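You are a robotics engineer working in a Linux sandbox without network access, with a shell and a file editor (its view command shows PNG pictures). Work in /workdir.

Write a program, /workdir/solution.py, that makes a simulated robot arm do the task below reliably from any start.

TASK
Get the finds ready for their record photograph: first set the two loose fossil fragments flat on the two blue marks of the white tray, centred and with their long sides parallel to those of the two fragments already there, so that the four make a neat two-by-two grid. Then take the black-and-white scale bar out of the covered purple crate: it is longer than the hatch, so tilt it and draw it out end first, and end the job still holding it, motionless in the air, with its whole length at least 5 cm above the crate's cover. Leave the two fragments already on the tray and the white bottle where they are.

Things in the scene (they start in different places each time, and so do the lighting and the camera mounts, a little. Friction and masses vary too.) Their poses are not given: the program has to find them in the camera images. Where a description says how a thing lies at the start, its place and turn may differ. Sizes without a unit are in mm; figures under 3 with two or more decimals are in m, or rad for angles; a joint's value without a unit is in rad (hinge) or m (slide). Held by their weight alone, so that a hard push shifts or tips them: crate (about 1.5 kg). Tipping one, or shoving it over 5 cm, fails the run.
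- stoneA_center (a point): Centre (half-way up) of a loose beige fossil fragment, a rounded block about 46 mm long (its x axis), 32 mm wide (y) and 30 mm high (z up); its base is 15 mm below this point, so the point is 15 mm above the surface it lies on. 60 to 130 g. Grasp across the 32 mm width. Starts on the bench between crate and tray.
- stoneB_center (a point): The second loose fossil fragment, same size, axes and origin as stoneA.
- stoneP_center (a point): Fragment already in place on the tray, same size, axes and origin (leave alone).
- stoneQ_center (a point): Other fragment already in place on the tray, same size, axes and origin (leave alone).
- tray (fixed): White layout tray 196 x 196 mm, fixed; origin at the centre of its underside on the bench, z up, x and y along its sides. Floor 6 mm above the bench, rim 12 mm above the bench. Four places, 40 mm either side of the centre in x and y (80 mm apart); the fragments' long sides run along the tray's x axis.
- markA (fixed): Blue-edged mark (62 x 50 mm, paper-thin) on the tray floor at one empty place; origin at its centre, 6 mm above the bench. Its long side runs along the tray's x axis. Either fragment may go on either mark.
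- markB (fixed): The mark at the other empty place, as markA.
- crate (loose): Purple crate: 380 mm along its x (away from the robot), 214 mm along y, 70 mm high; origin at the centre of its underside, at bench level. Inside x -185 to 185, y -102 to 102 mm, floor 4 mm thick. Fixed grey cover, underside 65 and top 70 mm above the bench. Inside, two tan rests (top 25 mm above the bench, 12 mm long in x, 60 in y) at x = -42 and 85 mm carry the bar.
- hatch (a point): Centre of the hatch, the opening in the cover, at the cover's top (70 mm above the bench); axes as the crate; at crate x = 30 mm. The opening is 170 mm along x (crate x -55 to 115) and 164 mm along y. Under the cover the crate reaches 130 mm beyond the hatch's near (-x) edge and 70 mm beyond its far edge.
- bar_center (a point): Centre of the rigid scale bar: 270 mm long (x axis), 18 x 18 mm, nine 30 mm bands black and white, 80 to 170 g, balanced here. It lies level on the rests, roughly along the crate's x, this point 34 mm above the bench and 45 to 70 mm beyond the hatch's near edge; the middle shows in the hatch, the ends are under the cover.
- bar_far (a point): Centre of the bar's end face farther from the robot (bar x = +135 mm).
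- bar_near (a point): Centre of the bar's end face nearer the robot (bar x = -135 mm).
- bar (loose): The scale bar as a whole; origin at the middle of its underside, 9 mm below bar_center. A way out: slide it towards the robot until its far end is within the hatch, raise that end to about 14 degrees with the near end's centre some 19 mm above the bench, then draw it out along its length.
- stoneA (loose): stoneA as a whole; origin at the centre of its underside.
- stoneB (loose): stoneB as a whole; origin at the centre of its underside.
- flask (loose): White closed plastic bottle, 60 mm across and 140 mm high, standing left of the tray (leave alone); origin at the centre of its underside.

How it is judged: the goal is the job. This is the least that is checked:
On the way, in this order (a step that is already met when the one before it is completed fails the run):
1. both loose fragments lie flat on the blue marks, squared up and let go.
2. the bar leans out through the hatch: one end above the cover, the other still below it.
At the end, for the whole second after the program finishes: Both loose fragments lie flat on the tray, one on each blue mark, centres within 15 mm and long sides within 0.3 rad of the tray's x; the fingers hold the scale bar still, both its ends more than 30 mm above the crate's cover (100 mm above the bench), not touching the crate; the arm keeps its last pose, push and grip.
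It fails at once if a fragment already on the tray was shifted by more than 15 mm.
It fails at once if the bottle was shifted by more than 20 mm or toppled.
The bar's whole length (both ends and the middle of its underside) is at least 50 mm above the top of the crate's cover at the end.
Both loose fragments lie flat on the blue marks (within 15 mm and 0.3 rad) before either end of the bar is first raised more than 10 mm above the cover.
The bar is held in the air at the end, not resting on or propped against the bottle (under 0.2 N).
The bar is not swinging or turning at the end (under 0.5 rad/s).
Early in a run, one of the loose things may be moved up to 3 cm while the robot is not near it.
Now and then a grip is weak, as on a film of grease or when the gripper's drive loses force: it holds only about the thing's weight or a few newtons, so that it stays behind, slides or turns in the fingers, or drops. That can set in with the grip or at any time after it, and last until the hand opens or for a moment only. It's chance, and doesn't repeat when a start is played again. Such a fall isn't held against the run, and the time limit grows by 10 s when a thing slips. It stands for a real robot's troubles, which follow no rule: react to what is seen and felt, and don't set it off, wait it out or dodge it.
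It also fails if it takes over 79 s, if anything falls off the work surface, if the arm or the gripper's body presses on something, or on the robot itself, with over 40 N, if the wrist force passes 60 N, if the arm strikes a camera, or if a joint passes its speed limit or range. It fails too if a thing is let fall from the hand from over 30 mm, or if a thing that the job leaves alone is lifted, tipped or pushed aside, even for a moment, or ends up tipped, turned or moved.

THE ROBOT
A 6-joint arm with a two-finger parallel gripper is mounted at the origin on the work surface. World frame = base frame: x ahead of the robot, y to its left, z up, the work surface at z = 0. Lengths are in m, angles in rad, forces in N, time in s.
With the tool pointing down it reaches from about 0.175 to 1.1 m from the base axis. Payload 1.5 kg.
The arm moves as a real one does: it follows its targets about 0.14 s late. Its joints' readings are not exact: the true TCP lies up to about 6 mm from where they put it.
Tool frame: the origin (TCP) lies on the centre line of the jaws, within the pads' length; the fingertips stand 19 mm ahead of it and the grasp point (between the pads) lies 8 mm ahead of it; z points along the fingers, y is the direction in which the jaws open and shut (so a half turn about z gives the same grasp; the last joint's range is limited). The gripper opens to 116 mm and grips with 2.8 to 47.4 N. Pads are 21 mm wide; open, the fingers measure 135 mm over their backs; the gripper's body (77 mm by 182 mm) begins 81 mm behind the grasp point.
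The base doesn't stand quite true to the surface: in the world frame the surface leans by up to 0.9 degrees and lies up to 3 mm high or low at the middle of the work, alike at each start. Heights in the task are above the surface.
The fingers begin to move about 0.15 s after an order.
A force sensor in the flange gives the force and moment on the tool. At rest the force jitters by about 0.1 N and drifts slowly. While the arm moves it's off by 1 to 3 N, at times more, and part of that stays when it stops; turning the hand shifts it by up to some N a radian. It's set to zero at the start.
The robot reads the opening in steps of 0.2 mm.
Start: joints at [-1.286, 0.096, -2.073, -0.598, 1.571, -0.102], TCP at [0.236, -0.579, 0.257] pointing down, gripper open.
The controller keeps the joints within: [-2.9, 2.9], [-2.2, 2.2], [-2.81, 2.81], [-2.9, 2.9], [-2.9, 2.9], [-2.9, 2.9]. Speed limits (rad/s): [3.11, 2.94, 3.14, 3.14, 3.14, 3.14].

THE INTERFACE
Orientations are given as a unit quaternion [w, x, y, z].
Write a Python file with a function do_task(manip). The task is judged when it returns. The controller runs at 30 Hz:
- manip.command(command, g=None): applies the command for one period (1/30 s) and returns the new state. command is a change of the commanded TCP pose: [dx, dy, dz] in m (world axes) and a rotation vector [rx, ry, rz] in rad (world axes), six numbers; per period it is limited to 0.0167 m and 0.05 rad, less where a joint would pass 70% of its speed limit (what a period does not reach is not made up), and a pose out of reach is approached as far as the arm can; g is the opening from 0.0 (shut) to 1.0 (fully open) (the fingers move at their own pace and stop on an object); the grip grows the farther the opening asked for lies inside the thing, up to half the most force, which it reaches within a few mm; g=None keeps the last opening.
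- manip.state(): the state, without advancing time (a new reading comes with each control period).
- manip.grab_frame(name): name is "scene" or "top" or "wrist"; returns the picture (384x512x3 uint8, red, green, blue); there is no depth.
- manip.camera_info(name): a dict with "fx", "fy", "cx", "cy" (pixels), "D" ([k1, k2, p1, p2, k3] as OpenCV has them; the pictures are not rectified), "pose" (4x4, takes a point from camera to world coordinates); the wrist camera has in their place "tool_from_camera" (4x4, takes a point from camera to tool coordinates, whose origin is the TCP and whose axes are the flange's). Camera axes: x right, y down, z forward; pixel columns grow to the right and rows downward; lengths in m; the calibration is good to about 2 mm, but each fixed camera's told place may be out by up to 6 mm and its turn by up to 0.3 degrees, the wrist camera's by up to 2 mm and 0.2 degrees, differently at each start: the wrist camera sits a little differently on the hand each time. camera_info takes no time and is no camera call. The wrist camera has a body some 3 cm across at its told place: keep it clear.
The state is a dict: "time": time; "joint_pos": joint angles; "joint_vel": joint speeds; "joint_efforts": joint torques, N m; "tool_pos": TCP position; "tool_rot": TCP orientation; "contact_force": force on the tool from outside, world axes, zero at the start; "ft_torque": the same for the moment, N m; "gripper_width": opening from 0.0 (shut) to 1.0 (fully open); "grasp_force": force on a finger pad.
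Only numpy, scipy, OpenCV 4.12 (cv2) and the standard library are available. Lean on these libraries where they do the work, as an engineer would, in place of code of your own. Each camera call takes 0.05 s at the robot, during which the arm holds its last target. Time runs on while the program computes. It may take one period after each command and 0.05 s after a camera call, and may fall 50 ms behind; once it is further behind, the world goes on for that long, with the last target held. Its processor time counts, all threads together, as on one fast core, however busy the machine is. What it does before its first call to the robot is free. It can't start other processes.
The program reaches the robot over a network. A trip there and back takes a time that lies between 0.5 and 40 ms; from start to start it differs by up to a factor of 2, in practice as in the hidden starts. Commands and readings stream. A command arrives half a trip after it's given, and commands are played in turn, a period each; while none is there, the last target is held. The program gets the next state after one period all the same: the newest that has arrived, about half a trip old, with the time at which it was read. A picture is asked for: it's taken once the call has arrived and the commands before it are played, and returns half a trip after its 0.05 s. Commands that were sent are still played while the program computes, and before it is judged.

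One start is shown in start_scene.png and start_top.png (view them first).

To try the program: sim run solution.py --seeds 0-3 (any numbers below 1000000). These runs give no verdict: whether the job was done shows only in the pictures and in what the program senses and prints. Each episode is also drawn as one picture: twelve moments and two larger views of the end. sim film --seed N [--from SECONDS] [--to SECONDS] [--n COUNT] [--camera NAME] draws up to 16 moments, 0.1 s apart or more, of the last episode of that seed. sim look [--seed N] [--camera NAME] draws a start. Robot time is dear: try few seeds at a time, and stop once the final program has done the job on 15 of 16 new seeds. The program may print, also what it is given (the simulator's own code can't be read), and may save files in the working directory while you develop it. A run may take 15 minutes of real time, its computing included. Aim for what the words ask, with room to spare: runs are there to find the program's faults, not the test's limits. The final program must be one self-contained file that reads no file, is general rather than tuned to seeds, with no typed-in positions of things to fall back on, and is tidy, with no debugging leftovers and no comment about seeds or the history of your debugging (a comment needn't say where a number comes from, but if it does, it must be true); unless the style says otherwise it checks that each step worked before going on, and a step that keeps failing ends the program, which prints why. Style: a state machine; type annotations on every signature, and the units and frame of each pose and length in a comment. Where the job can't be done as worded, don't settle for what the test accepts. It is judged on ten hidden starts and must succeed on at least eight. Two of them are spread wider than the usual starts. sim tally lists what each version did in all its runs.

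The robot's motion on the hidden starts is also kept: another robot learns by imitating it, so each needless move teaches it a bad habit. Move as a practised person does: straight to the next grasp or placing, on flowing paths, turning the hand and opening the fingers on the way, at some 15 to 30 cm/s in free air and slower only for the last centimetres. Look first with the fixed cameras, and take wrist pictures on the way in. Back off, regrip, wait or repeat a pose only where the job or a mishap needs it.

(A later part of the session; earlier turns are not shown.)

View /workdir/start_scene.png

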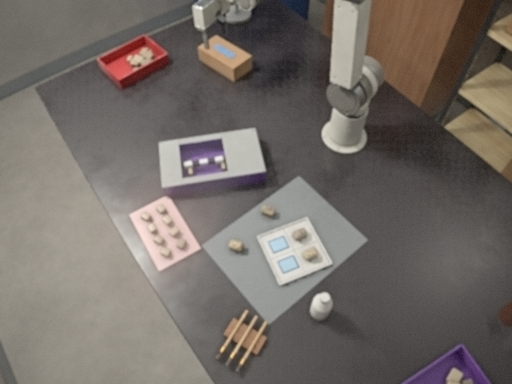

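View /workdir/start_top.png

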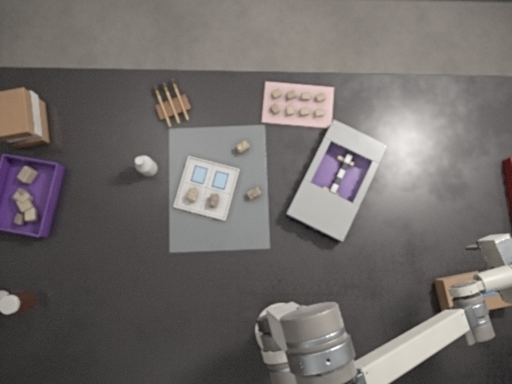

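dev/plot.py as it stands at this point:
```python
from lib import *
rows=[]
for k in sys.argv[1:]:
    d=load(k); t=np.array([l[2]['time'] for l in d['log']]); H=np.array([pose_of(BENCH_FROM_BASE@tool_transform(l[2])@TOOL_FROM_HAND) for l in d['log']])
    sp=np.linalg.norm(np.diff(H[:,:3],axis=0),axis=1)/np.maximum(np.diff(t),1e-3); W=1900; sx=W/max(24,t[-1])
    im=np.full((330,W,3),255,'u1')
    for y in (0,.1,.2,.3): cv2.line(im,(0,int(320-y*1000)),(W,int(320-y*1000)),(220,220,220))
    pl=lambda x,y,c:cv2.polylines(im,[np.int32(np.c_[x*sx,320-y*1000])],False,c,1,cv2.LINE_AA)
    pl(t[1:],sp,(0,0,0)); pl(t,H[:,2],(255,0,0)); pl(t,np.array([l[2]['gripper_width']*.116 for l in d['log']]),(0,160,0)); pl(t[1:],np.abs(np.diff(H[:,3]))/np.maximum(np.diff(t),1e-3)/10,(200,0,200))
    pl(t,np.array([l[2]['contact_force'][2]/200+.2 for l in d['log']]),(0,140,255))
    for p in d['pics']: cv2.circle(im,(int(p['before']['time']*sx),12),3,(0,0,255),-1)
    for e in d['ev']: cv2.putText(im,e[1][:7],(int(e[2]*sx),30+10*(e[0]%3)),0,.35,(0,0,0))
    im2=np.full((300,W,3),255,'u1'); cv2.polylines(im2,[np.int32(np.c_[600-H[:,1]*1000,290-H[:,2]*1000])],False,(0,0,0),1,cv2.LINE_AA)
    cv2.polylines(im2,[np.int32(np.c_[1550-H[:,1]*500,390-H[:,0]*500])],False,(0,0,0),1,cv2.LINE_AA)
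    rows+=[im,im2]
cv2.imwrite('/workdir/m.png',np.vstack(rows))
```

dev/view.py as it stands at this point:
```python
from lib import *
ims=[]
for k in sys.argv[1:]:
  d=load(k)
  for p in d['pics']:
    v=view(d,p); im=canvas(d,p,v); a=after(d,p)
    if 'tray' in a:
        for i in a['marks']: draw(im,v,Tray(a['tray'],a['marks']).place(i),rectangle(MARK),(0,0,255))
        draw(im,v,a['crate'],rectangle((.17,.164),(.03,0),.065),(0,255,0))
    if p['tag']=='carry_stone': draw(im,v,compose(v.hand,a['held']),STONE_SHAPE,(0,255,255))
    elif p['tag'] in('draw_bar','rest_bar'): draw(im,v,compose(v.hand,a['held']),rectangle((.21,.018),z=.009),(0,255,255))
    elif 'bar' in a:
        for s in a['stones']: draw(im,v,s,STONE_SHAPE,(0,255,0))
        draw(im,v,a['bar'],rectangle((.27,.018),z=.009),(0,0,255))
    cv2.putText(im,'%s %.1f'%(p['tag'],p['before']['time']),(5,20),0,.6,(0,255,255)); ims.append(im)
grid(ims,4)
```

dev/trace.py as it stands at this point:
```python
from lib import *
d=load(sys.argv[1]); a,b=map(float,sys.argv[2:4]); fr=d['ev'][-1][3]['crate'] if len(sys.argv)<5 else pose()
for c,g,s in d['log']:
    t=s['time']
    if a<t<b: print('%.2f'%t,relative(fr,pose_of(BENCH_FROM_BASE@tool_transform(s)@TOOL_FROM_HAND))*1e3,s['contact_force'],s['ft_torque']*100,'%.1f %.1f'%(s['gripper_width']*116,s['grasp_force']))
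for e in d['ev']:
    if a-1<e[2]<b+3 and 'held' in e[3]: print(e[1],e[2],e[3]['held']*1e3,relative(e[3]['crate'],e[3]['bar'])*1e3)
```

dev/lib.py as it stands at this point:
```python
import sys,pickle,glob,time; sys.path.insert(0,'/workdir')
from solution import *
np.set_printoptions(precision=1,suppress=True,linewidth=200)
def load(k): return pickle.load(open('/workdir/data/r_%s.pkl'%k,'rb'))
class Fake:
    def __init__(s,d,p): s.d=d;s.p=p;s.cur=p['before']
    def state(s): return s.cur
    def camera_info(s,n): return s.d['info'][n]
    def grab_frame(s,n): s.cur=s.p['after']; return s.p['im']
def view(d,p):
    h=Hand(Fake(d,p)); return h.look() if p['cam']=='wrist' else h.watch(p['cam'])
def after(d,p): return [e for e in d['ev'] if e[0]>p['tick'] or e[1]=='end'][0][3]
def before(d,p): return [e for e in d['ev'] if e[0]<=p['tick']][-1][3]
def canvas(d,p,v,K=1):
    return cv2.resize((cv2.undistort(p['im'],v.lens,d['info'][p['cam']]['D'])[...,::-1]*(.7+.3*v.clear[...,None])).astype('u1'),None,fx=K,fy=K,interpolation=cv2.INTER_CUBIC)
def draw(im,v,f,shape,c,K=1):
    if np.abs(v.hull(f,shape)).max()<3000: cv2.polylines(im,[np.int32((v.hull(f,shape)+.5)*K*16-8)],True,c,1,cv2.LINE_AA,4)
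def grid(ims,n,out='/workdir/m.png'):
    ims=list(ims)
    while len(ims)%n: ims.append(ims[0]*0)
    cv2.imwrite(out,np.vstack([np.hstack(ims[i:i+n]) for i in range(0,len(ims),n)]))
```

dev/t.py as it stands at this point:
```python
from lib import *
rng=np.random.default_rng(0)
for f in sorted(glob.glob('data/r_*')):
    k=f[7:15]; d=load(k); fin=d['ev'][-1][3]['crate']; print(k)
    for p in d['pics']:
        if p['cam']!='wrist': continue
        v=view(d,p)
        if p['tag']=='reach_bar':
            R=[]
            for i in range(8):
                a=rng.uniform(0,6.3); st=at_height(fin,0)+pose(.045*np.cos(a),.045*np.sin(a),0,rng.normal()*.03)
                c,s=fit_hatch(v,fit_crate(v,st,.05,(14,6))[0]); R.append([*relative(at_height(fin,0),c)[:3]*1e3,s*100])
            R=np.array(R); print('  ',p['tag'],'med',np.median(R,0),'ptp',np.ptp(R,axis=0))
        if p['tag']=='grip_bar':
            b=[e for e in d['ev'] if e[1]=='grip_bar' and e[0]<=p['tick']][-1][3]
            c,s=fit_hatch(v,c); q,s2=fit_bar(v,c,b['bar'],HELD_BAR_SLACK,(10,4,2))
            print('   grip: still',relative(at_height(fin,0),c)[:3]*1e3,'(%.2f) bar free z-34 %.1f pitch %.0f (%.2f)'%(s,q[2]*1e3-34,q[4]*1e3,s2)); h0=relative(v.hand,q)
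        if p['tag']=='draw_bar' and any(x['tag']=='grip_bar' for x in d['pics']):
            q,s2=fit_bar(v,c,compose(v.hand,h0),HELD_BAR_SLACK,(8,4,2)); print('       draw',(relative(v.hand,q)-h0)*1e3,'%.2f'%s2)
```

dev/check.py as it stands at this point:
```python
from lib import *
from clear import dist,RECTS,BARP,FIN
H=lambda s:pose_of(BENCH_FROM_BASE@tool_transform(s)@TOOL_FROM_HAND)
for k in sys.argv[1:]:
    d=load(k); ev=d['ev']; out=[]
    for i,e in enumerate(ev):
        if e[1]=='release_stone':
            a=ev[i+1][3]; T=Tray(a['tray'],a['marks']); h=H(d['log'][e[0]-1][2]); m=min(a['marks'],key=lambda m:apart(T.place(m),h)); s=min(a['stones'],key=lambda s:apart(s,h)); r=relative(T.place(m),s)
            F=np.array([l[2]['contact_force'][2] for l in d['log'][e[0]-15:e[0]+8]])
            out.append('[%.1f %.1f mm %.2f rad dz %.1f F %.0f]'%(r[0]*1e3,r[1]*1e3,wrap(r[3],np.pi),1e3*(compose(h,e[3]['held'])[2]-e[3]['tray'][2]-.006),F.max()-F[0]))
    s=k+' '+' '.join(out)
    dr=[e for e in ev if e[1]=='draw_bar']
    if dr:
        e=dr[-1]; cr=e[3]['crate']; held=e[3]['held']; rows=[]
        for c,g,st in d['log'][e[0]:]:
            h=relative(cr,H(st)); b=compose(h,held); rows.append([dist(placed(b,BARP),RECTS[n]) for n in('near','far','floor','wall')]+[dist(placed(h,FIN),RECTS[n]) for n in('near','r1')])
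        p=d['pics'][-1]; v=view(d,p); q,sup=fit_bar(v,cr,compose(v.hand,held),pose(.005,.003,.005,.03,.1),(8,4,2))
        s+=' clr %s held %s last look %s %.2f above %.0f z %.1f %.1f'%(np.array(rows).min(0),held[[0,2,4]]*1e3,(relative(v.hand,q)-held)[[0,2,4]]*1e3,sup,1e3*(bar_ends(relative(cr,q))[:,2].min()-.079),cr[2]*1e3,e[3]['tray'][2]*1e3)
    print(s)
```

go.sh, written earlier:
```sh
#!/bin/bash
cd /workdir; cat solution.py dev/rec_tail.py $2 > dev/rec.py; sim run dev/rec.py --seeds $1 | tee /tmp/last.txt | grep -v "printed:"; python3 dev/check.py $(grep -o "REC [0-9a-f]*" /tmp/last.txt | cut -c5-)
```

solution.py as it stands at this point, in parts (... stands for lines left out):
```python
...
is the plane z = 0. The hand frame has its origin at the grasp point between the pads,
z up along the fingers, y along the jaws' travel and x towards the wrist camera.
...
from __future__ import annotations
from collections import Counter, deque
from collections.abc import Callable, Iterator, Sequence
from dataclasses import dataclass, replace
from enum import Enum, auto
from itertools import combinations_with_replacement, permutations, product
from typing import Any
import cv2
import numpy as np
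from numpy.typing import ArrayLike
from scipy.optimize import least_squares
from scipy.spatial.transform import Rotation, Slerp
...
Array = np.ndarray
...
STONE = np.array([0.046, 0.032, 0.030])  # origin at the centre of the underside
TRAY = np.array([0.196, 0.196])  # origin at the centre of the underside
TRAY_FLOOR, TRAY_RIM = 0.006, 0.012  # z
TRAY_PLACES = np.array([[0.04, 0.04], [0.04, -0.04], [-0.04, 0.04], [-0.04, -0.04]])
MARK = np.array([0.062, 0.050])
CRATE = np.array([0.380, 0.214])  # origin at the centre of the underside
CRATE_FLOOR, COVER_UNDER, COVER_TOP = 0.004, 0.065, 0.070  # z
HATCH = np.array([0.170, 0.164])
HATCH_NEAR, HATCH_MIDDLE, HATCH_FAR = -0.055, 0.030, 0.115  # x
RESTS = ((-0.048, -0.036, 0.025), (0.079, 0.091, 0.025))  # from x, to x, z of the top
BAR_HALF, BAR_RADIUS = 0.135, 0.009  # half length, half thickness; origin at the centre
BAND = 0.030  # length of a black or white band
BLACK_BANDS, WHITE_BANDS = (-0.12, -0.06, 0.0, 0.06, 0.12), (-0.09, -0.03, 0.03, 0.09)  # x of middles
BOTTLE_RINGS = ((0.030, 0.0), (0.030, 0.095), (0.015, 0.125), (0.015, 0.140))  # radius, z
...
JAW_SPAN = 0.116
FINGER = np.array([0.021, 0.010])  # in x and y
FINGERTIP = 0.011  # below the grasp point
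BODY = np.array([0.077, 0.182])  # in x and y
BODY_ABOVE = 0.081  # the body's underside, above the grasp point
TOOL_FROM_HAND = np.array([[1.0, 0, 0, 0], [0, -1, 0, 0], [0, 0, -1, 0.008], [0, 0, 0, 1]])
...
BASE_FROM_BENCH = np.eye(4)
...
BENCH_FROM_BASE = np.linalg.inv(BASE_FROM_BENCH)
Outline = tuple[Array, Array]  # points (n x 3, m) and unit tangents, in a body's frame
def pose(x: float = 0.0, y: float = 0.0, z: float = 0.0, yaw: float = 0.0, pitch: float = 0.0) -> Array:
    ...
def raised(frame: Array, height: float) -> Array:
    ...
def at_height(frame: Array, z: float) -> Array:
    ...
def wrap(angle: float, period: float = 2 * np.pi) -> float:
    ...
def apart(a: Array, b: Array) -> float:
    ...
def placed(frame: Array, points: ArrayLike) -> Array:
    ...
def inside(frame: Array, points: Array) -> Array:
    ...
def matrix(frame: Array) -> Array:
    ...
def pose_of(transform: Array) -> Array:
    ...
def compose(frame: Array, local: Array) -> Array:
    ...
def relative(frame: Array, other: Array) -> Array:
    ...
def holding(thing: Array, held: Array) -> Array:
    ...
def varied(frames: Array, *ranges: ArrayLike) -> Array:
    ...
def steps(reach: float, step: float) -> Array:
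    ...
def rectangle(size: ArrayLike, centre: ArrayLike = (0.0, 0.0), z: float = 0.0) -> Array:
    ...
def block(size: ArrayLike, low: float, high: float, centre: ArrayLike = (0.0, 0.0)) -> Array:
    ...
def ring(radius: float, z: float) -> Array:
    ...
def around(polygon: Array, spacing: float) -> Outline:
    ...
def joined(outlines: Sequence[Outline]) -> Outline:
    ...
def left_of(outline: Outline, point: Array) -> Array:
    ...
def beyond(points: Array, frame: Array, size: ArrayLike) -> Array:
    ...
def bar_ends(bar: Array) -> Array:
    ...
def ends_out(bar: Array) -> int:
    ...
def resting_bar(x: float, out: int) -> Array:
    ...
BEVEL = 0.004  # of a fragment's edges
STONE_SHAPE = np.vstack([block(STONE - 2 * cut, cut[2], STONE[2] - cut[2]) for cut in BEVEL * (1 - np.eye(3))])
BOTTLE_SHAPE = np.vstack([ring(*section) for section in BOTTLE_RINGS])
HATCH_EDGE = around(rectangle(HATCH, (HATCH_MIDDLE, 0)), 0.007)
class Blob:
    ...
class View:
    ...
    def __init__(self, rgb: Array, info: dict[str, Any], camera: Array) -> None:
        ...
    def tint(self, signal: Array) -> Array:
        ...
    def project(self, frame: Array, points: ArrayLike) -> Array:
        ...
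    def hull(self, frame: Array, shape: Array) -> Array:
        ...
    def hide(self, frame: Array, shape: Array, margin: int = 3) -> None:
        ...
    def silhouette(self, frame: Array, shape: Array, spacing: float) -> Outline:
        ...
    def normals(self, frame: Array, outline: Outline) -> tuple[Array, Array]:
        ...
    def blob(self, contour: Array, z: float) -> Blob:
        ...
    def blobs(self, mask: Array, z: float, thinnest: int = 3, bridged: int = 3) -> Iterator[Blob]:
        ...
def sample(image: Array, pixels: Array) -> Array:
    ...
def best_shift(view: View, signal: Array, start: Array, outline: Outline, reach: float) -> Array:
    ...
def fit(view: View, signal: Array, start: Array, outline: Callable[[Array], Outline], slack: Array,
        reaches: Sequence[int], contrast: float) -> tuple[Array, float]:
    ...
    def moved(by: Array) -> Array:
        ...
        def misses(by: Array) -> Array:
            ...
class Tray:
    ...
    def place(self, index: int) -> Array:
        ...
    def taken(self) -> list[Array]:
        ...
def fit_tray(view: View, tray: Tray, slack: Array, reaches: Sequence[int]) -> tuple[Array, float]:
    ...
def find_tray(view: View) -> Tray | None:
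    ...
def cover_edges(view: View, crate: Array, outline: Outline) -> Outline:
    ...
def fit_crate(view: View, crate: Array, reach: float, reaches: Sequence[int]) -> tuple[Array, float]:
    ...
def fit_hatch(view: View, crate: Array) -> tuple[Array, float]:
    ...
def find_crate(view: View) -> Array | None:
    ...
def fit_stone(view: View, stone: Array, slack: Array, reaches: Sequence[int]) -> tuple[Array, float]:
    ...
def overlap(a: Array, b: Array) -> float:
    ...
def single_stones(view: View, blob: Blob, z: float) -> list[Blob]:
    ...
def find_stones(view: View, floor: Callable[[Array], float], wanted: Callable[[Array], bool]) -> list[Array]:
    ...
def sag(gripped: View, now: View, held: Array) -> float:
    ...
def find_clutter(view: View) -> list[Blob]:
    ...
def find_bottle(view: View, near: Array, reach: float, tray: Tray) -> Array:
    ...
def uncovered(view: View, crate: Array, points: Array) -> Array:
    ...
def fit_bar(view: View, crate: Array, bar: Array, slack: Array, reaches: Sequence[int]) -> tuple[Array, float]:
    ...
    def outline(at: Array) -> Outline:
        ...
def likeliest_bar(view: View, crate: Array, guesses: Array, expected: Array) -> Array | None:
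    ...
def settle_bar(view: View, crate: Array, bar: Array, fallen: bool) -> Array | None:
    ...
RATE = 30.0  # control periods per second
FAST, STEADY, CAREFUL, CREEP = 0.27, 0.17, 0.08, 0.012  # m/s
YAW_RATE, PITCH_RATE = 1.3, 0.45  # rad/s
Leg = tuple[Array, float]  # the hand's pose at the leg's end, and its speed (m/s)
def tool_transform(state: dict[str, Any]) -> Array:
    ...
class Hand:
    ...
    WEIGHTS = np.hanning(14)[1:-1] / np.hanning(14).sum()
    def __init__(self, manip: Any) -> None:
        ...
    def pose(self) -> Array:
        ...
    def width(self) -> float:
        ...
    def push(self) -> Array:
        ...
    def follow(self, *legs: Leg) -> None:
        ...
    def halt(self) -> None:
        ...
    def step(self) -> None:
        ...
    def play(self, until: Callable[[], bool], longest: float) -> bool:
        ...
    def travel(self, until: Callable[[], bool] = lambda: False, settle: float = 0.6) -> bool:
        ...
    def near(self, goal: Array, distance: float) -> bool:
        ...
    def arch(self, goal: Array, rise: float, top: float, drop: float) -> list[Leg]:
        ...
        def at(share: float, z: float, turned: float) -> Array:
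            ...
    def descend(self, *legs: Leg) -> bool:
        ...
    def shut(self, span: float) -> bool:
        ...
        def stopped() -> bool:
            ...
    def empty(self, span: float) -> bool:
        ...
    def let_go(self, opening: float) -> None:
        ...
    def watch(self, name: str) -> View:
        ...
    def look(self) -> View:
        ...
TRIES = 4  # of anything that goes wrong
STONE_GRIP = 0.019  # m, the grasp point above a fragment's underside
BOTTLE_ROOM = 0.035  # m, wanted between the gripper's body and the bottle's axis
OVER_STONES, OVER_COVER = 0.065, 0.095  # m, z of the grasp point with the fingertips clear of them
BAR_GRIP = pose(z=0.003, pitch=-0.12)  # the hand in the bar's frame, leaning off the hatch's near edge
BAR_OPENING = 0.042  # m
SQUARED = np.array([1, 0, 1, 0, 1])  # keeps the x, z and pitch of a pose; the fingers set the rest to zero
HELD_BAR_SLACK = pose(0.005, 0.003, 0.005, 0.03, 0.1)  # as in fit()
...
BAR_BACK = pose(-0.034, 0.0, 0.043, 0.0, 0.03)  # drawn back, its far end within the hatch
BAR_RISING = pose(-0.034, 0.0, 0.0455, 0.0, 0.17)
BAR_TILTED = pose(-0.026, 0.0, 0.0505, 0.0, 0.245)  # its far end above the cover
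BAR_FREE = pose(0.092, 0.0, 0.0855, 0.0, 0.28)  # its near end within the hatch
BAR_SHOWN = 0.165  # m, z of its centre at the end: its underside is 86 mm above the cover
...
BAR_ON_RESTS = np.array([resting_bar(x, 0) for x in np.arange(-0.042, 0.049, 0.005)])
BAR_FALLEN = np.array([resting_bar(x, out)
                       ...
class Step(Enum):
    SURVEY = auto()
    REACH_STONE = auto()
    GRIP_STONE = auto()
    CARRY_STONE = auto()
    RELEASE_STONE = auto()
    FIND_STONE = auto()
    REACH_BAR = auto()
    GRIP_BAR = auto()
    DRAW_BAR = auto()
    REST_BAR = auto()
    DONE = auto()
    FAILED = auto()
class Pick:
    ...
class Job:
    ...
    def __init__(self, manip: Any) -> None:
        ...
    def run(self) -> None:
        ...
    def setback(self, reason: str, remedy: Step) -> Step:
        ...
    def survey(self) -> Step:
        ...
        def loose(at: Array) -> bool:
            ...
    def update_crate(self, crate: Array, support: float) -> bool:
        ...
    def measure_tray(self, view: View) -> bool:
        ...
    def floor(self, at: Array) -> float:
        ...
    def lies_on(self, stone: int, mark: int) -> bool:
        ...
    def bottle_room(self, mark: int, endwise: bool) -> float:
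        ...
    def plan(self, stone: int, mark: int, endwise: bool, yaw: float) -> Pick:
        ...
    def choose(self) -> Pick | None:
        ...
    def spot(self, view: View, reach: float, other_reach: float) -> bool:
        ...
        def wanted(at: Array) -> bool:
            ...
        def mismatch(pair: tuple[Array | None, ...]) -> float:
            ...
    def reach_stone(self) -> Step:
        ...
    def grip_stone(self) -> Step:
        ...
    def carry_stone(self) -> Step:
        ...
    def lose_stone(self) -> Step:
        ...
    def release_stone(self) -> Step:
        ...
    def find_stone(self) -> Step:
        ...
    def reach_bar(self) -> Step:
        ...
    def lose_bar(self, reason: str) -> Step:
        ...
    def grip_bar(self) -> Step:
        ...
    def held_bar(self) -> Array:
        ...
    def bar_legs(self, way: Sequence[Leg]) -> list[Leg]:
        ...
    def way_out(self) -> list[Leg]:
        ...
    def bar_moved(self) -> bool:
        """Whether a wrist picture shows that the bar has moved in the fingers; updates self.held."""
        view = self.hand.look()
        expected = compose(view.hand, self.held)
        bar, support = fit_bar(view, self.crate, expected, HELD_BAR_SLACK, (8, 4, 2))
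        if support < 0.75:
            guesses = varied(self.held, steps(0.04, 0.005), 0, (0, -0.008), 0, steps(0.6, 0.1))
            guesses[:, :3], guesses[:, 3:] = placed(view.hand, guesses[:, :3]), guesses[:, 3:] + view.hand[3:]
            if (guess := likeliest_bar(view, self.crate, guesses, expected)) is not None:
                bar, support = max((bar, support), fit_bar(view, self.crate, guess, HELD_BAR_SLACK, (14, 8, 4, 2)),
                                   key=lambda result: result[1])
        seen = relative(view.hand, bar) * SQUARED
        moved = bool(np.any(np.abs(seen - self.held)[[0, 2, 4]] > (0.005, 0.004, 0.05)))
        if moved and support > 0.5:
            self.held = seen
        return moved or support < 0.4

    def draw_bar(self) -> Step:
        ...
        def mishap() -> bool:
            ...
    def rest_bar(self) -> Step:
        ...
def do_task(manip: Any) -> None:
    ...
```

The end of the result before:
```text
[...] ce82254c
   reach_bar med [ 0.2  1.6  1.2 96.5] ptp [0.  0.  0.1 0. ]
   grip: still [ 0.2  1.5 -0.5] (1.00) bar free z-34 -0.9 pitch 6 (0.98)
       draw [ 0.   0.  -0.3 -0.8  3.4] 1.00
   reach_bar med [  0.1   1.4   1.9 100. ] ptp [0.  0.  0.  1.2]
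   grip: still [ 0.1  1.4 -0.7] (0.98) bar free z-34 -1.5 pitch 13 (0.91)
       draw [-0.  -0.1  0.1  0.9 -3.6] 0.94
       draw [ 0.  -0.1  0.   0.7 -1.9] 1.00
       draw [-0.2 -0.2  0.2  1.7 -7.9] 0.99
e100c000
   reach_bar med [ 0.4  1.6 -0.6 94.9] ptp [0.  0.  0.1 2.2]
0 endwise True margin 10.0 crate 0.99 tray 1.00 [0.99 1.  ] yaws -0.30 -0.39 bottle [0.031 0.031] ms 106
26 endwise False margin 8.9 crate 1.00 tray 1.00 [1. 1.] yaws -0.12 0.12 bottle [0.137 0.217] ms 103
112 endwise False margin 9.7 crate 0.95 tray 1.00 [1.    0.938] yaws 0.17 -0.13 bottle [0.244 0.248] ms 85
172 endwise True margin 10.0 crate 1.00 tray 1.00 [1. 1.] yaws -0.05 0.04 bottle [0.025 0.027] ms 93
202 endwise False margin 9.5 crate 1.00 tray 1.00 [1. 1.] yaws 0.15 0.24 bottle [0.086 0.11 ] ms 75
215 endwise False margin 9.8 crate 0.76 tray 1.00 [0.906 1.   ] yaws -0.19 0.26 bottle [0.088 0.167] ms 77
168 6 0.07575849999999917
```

```bash
cd /workdir; sed -i 's/> (0.005, 0.004, 0.05)))/> (0.004, 0.003, 0.04)))/' solution.py; cat > dev/mkinj.py <<'E'
import sys
# each fault: step name, its nth entry, delay s, duration s, opening beyond the thing in mm
open('/workdir/dev/inj.py','w').write('''
FAULTS=%s
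def inject(job,r):
    st={}
    def hook(c,g):
        for i,(name,n,delay,dur,extra) in enumerate(FAULTS):
            es=[e for e in r.ev if e[1]==name]
            if len(es)>=n:
                dt=(len(r.log)-es[n-1][0])/30
                w=r.log[es[n-1][0]-1][2]['gripper_width']
                if delay<=dt<delay+dur and g<w: g=w+extra/116
        return c,g
    r.hook=hook
'''%sys.argv[1])
E
python3 dev/mkinj.py "[('carry_stone',1,0.0,0.7,1),('carry_stone',2,0.8,0.25,2),('draw_bar',1,1.7,0.25,2),('draw_bar',2,1.2,0.25,2)]"; dev/go.sh 300 dev/inj.py
```

```text
seed 300: ran (40.64 s, 0.47 s of it while the program computed)
  peaks (forces smoothed over 0.04 s; joint_speed as a share of its limit): {'wrist_N': 8.07, 'joint_speed': 0.54}
    5.1 s: a fragment slipped from the fingers; trying again.
    9.6 s: a fragment slipped from the fingers; trying again.
    27.3 s: the bar caught or moved in the fingers; trying again.
    32.9 s: the bar slipped from the fingers; trying again.
    REC a6f4f7a3 survey@0.0 reach_stone@0.1 grip_stone@3.8 carry_stone@4.2 find_stone@5.1 reach_stone@6.2 grip_stone@7.9 carry_stone@8.3 find_stone@9.6 reach_stone@10.7 grip_stone@12.2 carry_stone@12.7 release_stone@15.3 reach_stone@15.7 grip_stone@17.6 carry_stone@18.1 release_stone@20.6 reach_stone@20.9 reach_bar@20.9 grip_bar@24.4 draw_bar@24.9 rest_bar@27.3 reach_bar@27.9 grip_bar@30.6 draw_bar@31.1 reach_bar@32.9 grip_bar@35.4 draw_bar@36.0 end@39.2
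seed 300 drawn, picture: /workdir/pics/film_14_300.png
1 run
a6f4f7a3 [0.0 -3.3 mm -0.01 rad dz -0.0 F 7] [1.7 -1.5 mm -0.01 rad dz 0.7 F 10] clr [ 9.1  6.1  8.4 15.4 10.2 10. ] held [ -0.5  -7.3 127.5] last look [-0.1 -0.1 -3.8] 0.97 above 84 z 1.0 1.6
```

```bash
cd /workdir; python3 dev/plot.py a6f4f7a3; cp m.png m1.png; python3 dev/view.py a6f4f7a3; python3 dev/trace.py a6f4f7a3 26.5 28.0; python3 dev/trace.py a6f4f7a3 31 33.2 | tail -8
```

View /workdir/m.png

View /workdir/m1.png

```text
26.53 [-21.8   0.7  60.3  20.7 111.1] [-0.2  0.8 -1.1] [ 9.7 17.3 -1.1] 17.8 23.7
26.57 [-20.1   0.5  60.2  19.  112.3] [-0.6  1.5 -2.1] [ 9.5 24.  -1.4] 17.8 23.7
26.60 [-17.1   0.2  60.8  18.  115.3] [-0.5  0.4 -2.3] [ 7.9 20.1 -2.1] 17.8 23.7
26.63 [-13.   -0.2  62.1  17.6 119.6] [ 0.3  0.1 -2.1] [ 6.8 18.5  0. ] 17.8 23.7
26.67 [ -8.1  -0.7  63.9  17.7 125. ] [-0.5  0.5 -1.2] [ 5.7 17.4 -0.7] 17.8 23.7
26.70 [ -3.   -1.1  65.9  18.1 129.8] [-0.5  1.  -0.8] [ 2.1 10.8 -0.4] 17.8 23.7
26.73 [  1.6  -1.2  67.4  18.6 132.3] [ 0.9  0.9 -1.3] [ 3.4 11.5 -0.7] 17.8 23.7
26.77 [  5.9  -1.   68.6  19.3 133.7] [ 0.5  0.4 -2. ] [ 3.7 10.4 -1.7] 17.8 23.7
26.80 [ 10.   -0.7  69.8  20.  134.7] [-0.1  0.3 -1.8] [ 4.1 11.5 -1.2] 17.8 23.7
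26.83 [ 13.8  -0.3  70.8  20.6 135.6] [ 0.4  0.1 -1.1] [ 5.3 11.7 -0.6] 17.8 23.7
26.87 [ 17.5   0.1  71.8  21.2 136.5] [-0.1  0.4  0.8] [ 7.3  7.5 -1.6] 18.3 0.0
26.90 [ 21.2   0.4  72.9  21.7 137.7] [-0.5  0.3  0.5] [ 6.4  7.5 -0.5] 19.0 0.0
26.93 [ 24.8   0.7  73.9  22.1 138.7] [-0.   0.1  0.5] [4.7 8.3 1.2] 19.5 0.0
26.97 [ 28.4   1.   74.9  22.3 139.4] [ 0.4  0.7 -0.3] [4.3 8.2 0.1] 19.7 0.0
27.00 [ 31.8   1.3  75.8  22.6 139.9] [-0.1  0.7 -0.2] [ 2.9  8.9 -0.4] 19.7 0.0
27.03 [ 35.3   1.6  76.7  22.7 140.6] [ 0.2 -0.  -0.3] [ 5.2  9.2 -1. ] 19.7 0.0
27.07 [ 38.7   1.8  77.7  22.9 141.3] [-0.3  0.7  0.1] [5.4 8.8 0.5] 19.8 0.0
27.10 [ 42.2   1.9  78.6  22.9 142.1] [-0.4  0.6 -0.1] [ 5.2  9.  -0.5] 19.8 0.0
27.13 [ 45.7   2.1  79.6  23.  142.8] [-0.6  0.7 -0.1] [ 9.5 11.6 -1.7] 19.3 0.1
27.17 [ 49.    2.2  80.4  23.  143.2] [-3.5 -1.2 -1.1] [-11.6  49.2  -2.1] 17.1 21.8
27.20 [ 52.3   2.4  81.3  22.9 143.7] [-0.1  0.6 -1.3] [ 4.9 18.4 -2.6] 16.6 23.7
27.23 [ 55.7   2.5  82.2  22.9 144.4] [ 0.1 -0.1 -1.1] [ 6.6 15.3 -2.2] 16.6 23.7
27.27 [ 59.2   2.6  83.2  22.9 145.3] [-0.4 -0.2 -2. ] [ 5.6 14.  -0.3] 16.6 23.7
27.35 [ 67.7   2.7  85.8  23.3 148.3] [ 0.4  0.3 -0.4] [ 4.5  8.4 -0.1] 16.6 23.7
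27.38 [ 70.2   2.6  86.8  24.  150.4] [ 1.9  0.8 -0.6] [ 3.3  0.3 -0.5] 16.6 23.7
27.42 [ 70.9   2.4  87.3  24.1 151.5] [ 0.9 -0.3  0.1] [-3.5  4.  -2.4] 16.6 23.7
27.45 [ 70.8   2.4  87.1  24.2 151.1] [ 0.   0.7 -1.7] [ 6.8 14.9 -1.3] 16.6 23.7
27.48 [ 70.6   2.5  87.1  24.2 151. ] [ 0.4  0.6 -0.5] [ 3.7  7.9 -1.1] 16.6 23.7
27.52 [ 70.1   2.7  86.6  24.2 150.1] [ 0.6  0.7 -0.9] [ 3.1  9.5 -1.7] 16.6 23.7
27.55 [ 69.4   3.   86.1  24.2 149. ] [ 0.6  0.7 -0.7] [ 4.2 14.3 -2. ] 16.6 23.7
27.58 [ 68.6   3.4  85.5  24.2 147.8] [ 0.5  0.8 -0.5] [ 4.1 12.6 -1.7] 16.6 23.7
27.62 [ 68.    3.7  85.   24.5 146.7] [0.4 1.1 0.8] [ 5.6 15.8 -1.4] 16.6 23.7
27.65 [ 67.6   3.8  84.8  24.8 146.3] [-0.   0.6  3.9] [ 1.8 12.1 -3.2] 16.6 23.7
27.68 [ 67.4   3.9  84.7  25.  146.1] [0.5 0.3 1.5] [ 2.4 14.4 -1.8] 16.6 23.7
27.72 [ 67.3   3.9  84.8  25.  146.1] [0.1 0.5 0.2] [ 4.9 18.5 -2.1] 16.6 23.7
27.75 [ 67.3   3.9  84.8  25.  146.1] [0.2 0.7 0.4] [ 5.1 16.1 -1.8] 16.6 23.7
27.78 [ 67.3   3.9  84.8  25.  146.1] [0.3 0.4 0.6] [ 4.5 17.  -3.2] 16.6 23.7
27.82 [ 67.3   3.9  84.8  25.  146.1] [0.7 0.4 0.5] [ 6.6 13.3 -2.5] 17.1 0.9
27.85 [ 67.3   3.9  84.8  25.  146.2] [0.5 0.5 0.5] [ 5.9 10.  -2.9] 19.3 0.0
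27.88 [ 67.3   3.9  84.8  25.1 146.2] [0.3 0.3 0.3] [ 5.   8.7 -1.1] 22.7 0.0
27.92 [ 67.3   3.9  84.8  25.  146.2] [0.8 0.4 0.2] [ 5.7  9.6 -1.3] 26.7 0.0
27.95 [ 67.3   3.9  84.8  25.1 146.2] [0.9 0.4 0.2] [ 6.3 10.2 -2.3] 30.8 0.0
27.98 [ 67.3   3.9  84.8  25.  146.1] [0.9 0.5 0.3] [ 4.6 10.2 -1.7] 35.0 0.0
rest_bar 27.3167 [ -0.6  -0.  -18.5  -0.  130.2] [ 66.1   2.7  66.2  22.6 277.1]
reach_bar 27.85 [ -0.6  -0.  -18.5  -0.  130.2] [ 69.2   3.8  66.2  24.5 276.4]
grip_bar 30.5583 [ -0.6  -0.  -18.5  -0.  130.2] [-15.3   1.3  46.2  26.7 248.7]
33.12 [ 15.2   0.4  74.4  26.9 129.5] [0.4 0.7 0.2] [ 6.5 10.2 -1.1] 18.1 0.0
33.16 [ 13.8   0.7  75.8  26.6 126.5] [ 0.5  0.7 -0.8] [ 5.4 10.3 -3.1] 22.2 0.0
33.19 [ 12.7   1.1  78.   26.4 123.1] [ 0.4 -0.1 -1.3] [ 4.5 11.3  0.1] 26.5 0.0
grip_bar 30.5583 [ -0.6  -0.  -18.5  -0.  130.2] [-15.3   1.3  46.2  26.7 248.7]
draw_bar 31.075 [ -3.   -0.   -8.5  -0.  131.1] [-15.3   1.3  46.2  26.7 248.7]
reach_bar 32.8583 [ -3.   -0.   -8.5  -0.  131.1] [  6.   -1.5  61.7  25.5 259.5]
grip_bar 35.4417 [ -3.   -0.   -8.5  -0.  131.1] [-16.8   0.1  34.   13.9   0. ]
draw_bar 35.9583 [ -0.5  -0.   -7.3   0.  127.5] [-16.8   0.1  34.   13.9   0. ]
```

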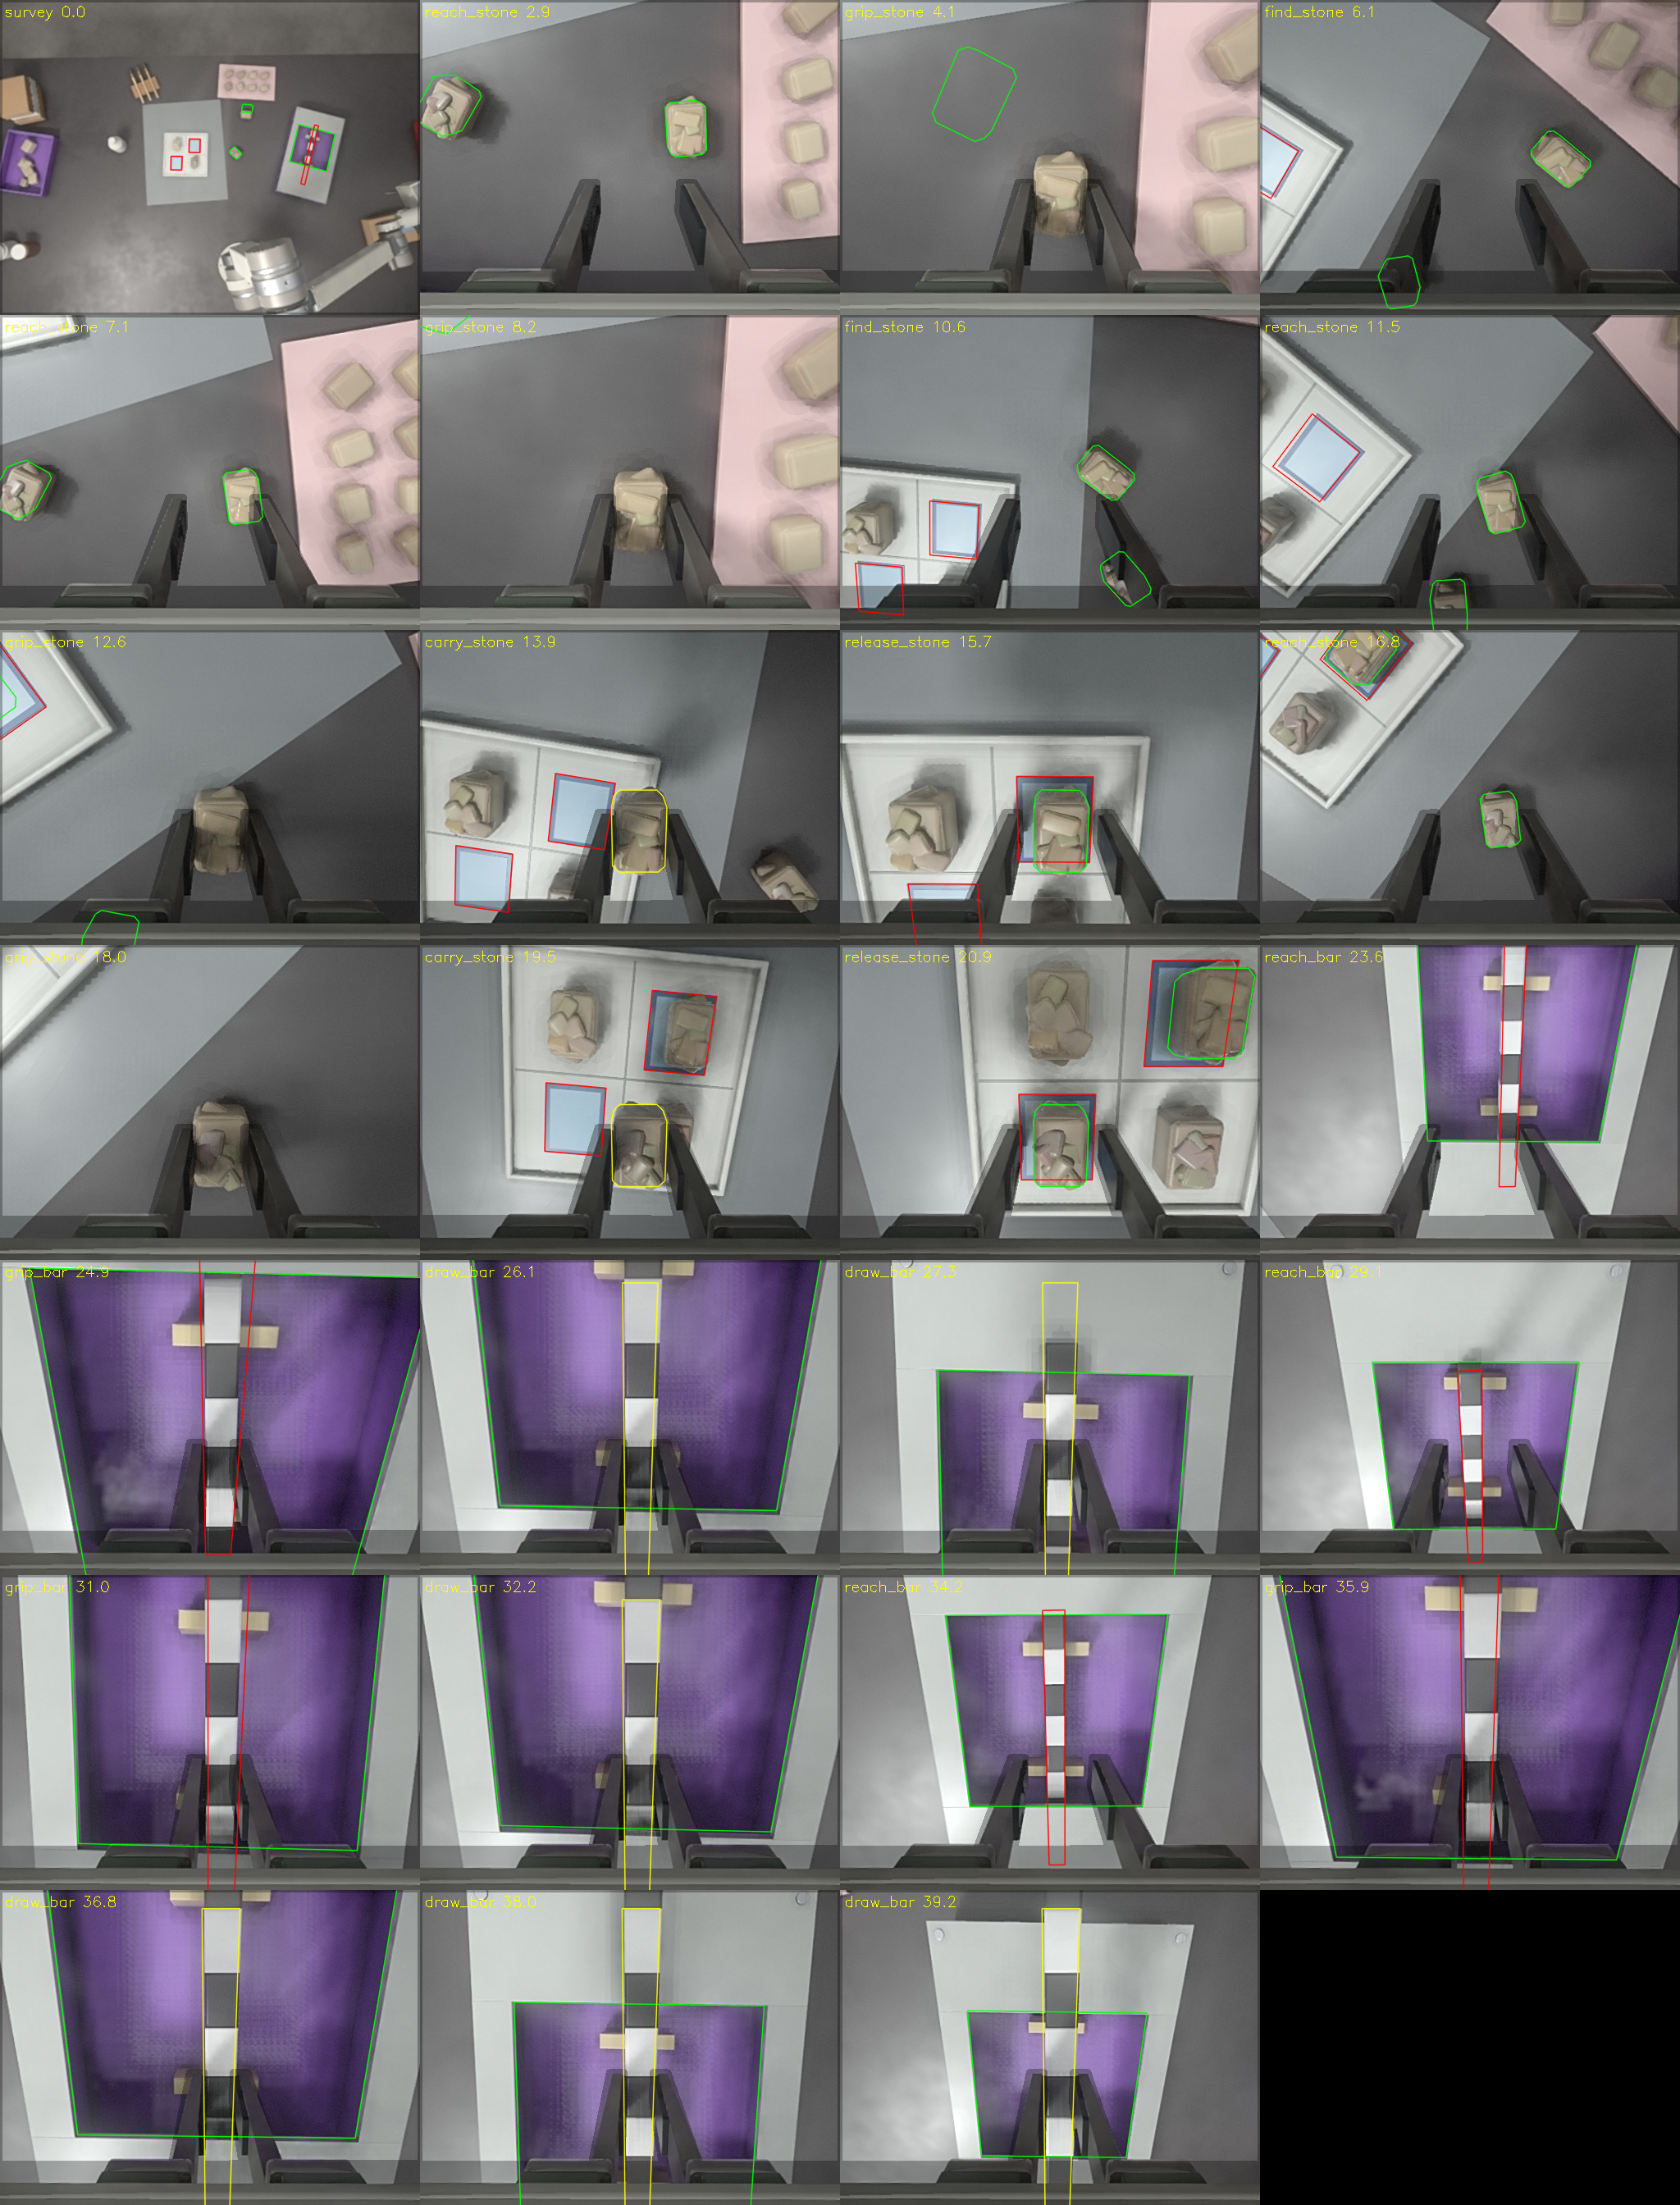

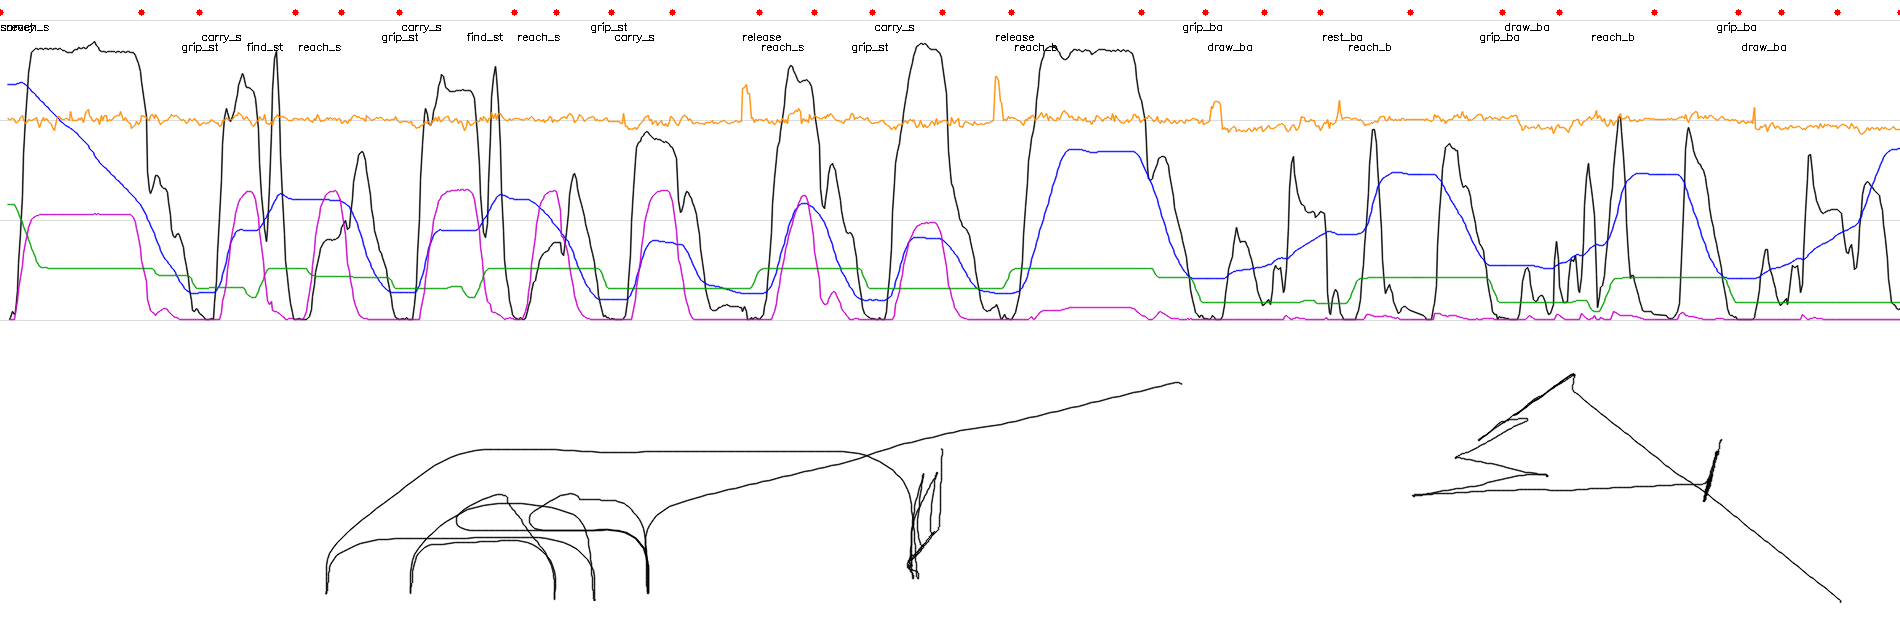

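```bash
cd /workdir; cat > dev/t.py <<'E'
from lib import *
for k in 'ce82254c 414a48d0 4b8617a2 2bc8ddf2 a6f4f7a3'.split():
    d=load(k)
    for p in d['pics']:
        if p['tag']=='grip_stone' and p['cam']=='wrist':
            v=view(d,p); held=[e for e in d['ev'] if e[0]>=p['tick'] and e[1]=='carry_stone'][0][3]['held']
            q,s=fit_stone(v,compose(v.hand,held),pose(.003,.003),(8,3))
            # finger symmetry: offset of the two fingers' outer edges
            w=p['before']['gripper_width']*JAW_SPAN
            print(k,held*1e3,relative(v.hand,q)[:2]*1e3,'%.2f'%s, d['info']['wrist']['tool_from_camera'][:3,3]*1e3)
E
python3 dev/t.py; python3 dev/check.py ce82254c 414a48d0 4b8617a2 2bc8ddf2 a6f4f7a3 | cut -c1-90
```

```text
ce82254c [  -1.1    0.   -20.1 1570.8    0. ] [-1.1  0.4] 0.92 [  76.9   -5.3 -158.9]
ce82254c [   1.4    0.   -20.2 1570.8    0. ] [1.4 0.3] 0.77 [  76.9   -5.3 -158.9]
414a48d0 [  -1.4    0.   -20.  1570.8    0. ] [-1.3  0.2] 0.53 [  76.9   -5.3 -158.9]
414a48d0 [  0.8   0.  -20.1  -0.    0. ] [ 0.7 -0.4] 0.68 [  76.9   -5.3 -158.9]
4b8617a2 [  0.4   0.  -20.2  -0.    0. ] [ 0.5 -0. ] 0.84 [  76.9   -5.3 -159. ]
4b8617a2 [ -0.1   0.  -20.1  -0.    0. ] [-0.1 -0. ] 0.91 [  76.9   -5.3 -159. ]
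2bc8ddf2 [ -1.1   0.  -20.1  -0.    0. ] [-1.1 -1.1] 0.67 [  76.9   -5.3 -159. ]
2bc8ddf2 [  0.8   0.  -19.9  -0.    0. ] [ 0.8 -1. ] 0.76 [  76.9   -5.3 -159. ]
a6f4f7a3 [  1.9   0.  -27.2  -0.    0. ] [ 1.8 -1.2] 0.84 [  76.9   -5.3 -158.9]
a6f4f7a3 [  1.    0.  -27.1  -0.    0. ] [ 0.9 -1.1] 0.84 [  76.9   -5.3 -158.9]
a6f4f7a3 [  0.5   0.  -20.3  -0.    0. ] [ 0.6 -1.4] 0.80 [  76.9   -5.3 -158.9]
a6f4f7a3 [  1.    0.  -19.9  -0.    0. ] [ 1.  -1.1] 0.85 [  76.9   -5.3 -158.9]
ce82254c [0.8 0.5 mm -0.01 rad dz 0.8 F 6] [1.6 0.7 mm 0.02 rad dz 1.2 F 6] clr [ 9.   6.3
414a48d0 [1.4 0.5 mm -0.00 rad dz 0.9 F 8] [0.9 -0.1 mm -0.07 rad dz 0.5 F 10] clr [ 9.3  
4b8617a2 [1.5 1.4 mm 0.01 rad dz -0.1 F 12] [1.8 1.4 mm -0.03 rad dz 0.4 F 10] clr [ 8.5  
2bc8ddf2 [1.3 -2.7 mm -0.02 rad dz -0.2 F 9] [2.0 -2.7 mm -0.01 rad dz 1.3 F 10] clr [ 8.8
a6f4f7a3 [0.0 -3.3 mm -0.01 rad dz -0.0 F 7] [1.7 -1.5 mm -0.01 rad dz 0.7 F 10] clr [ 9.1
```

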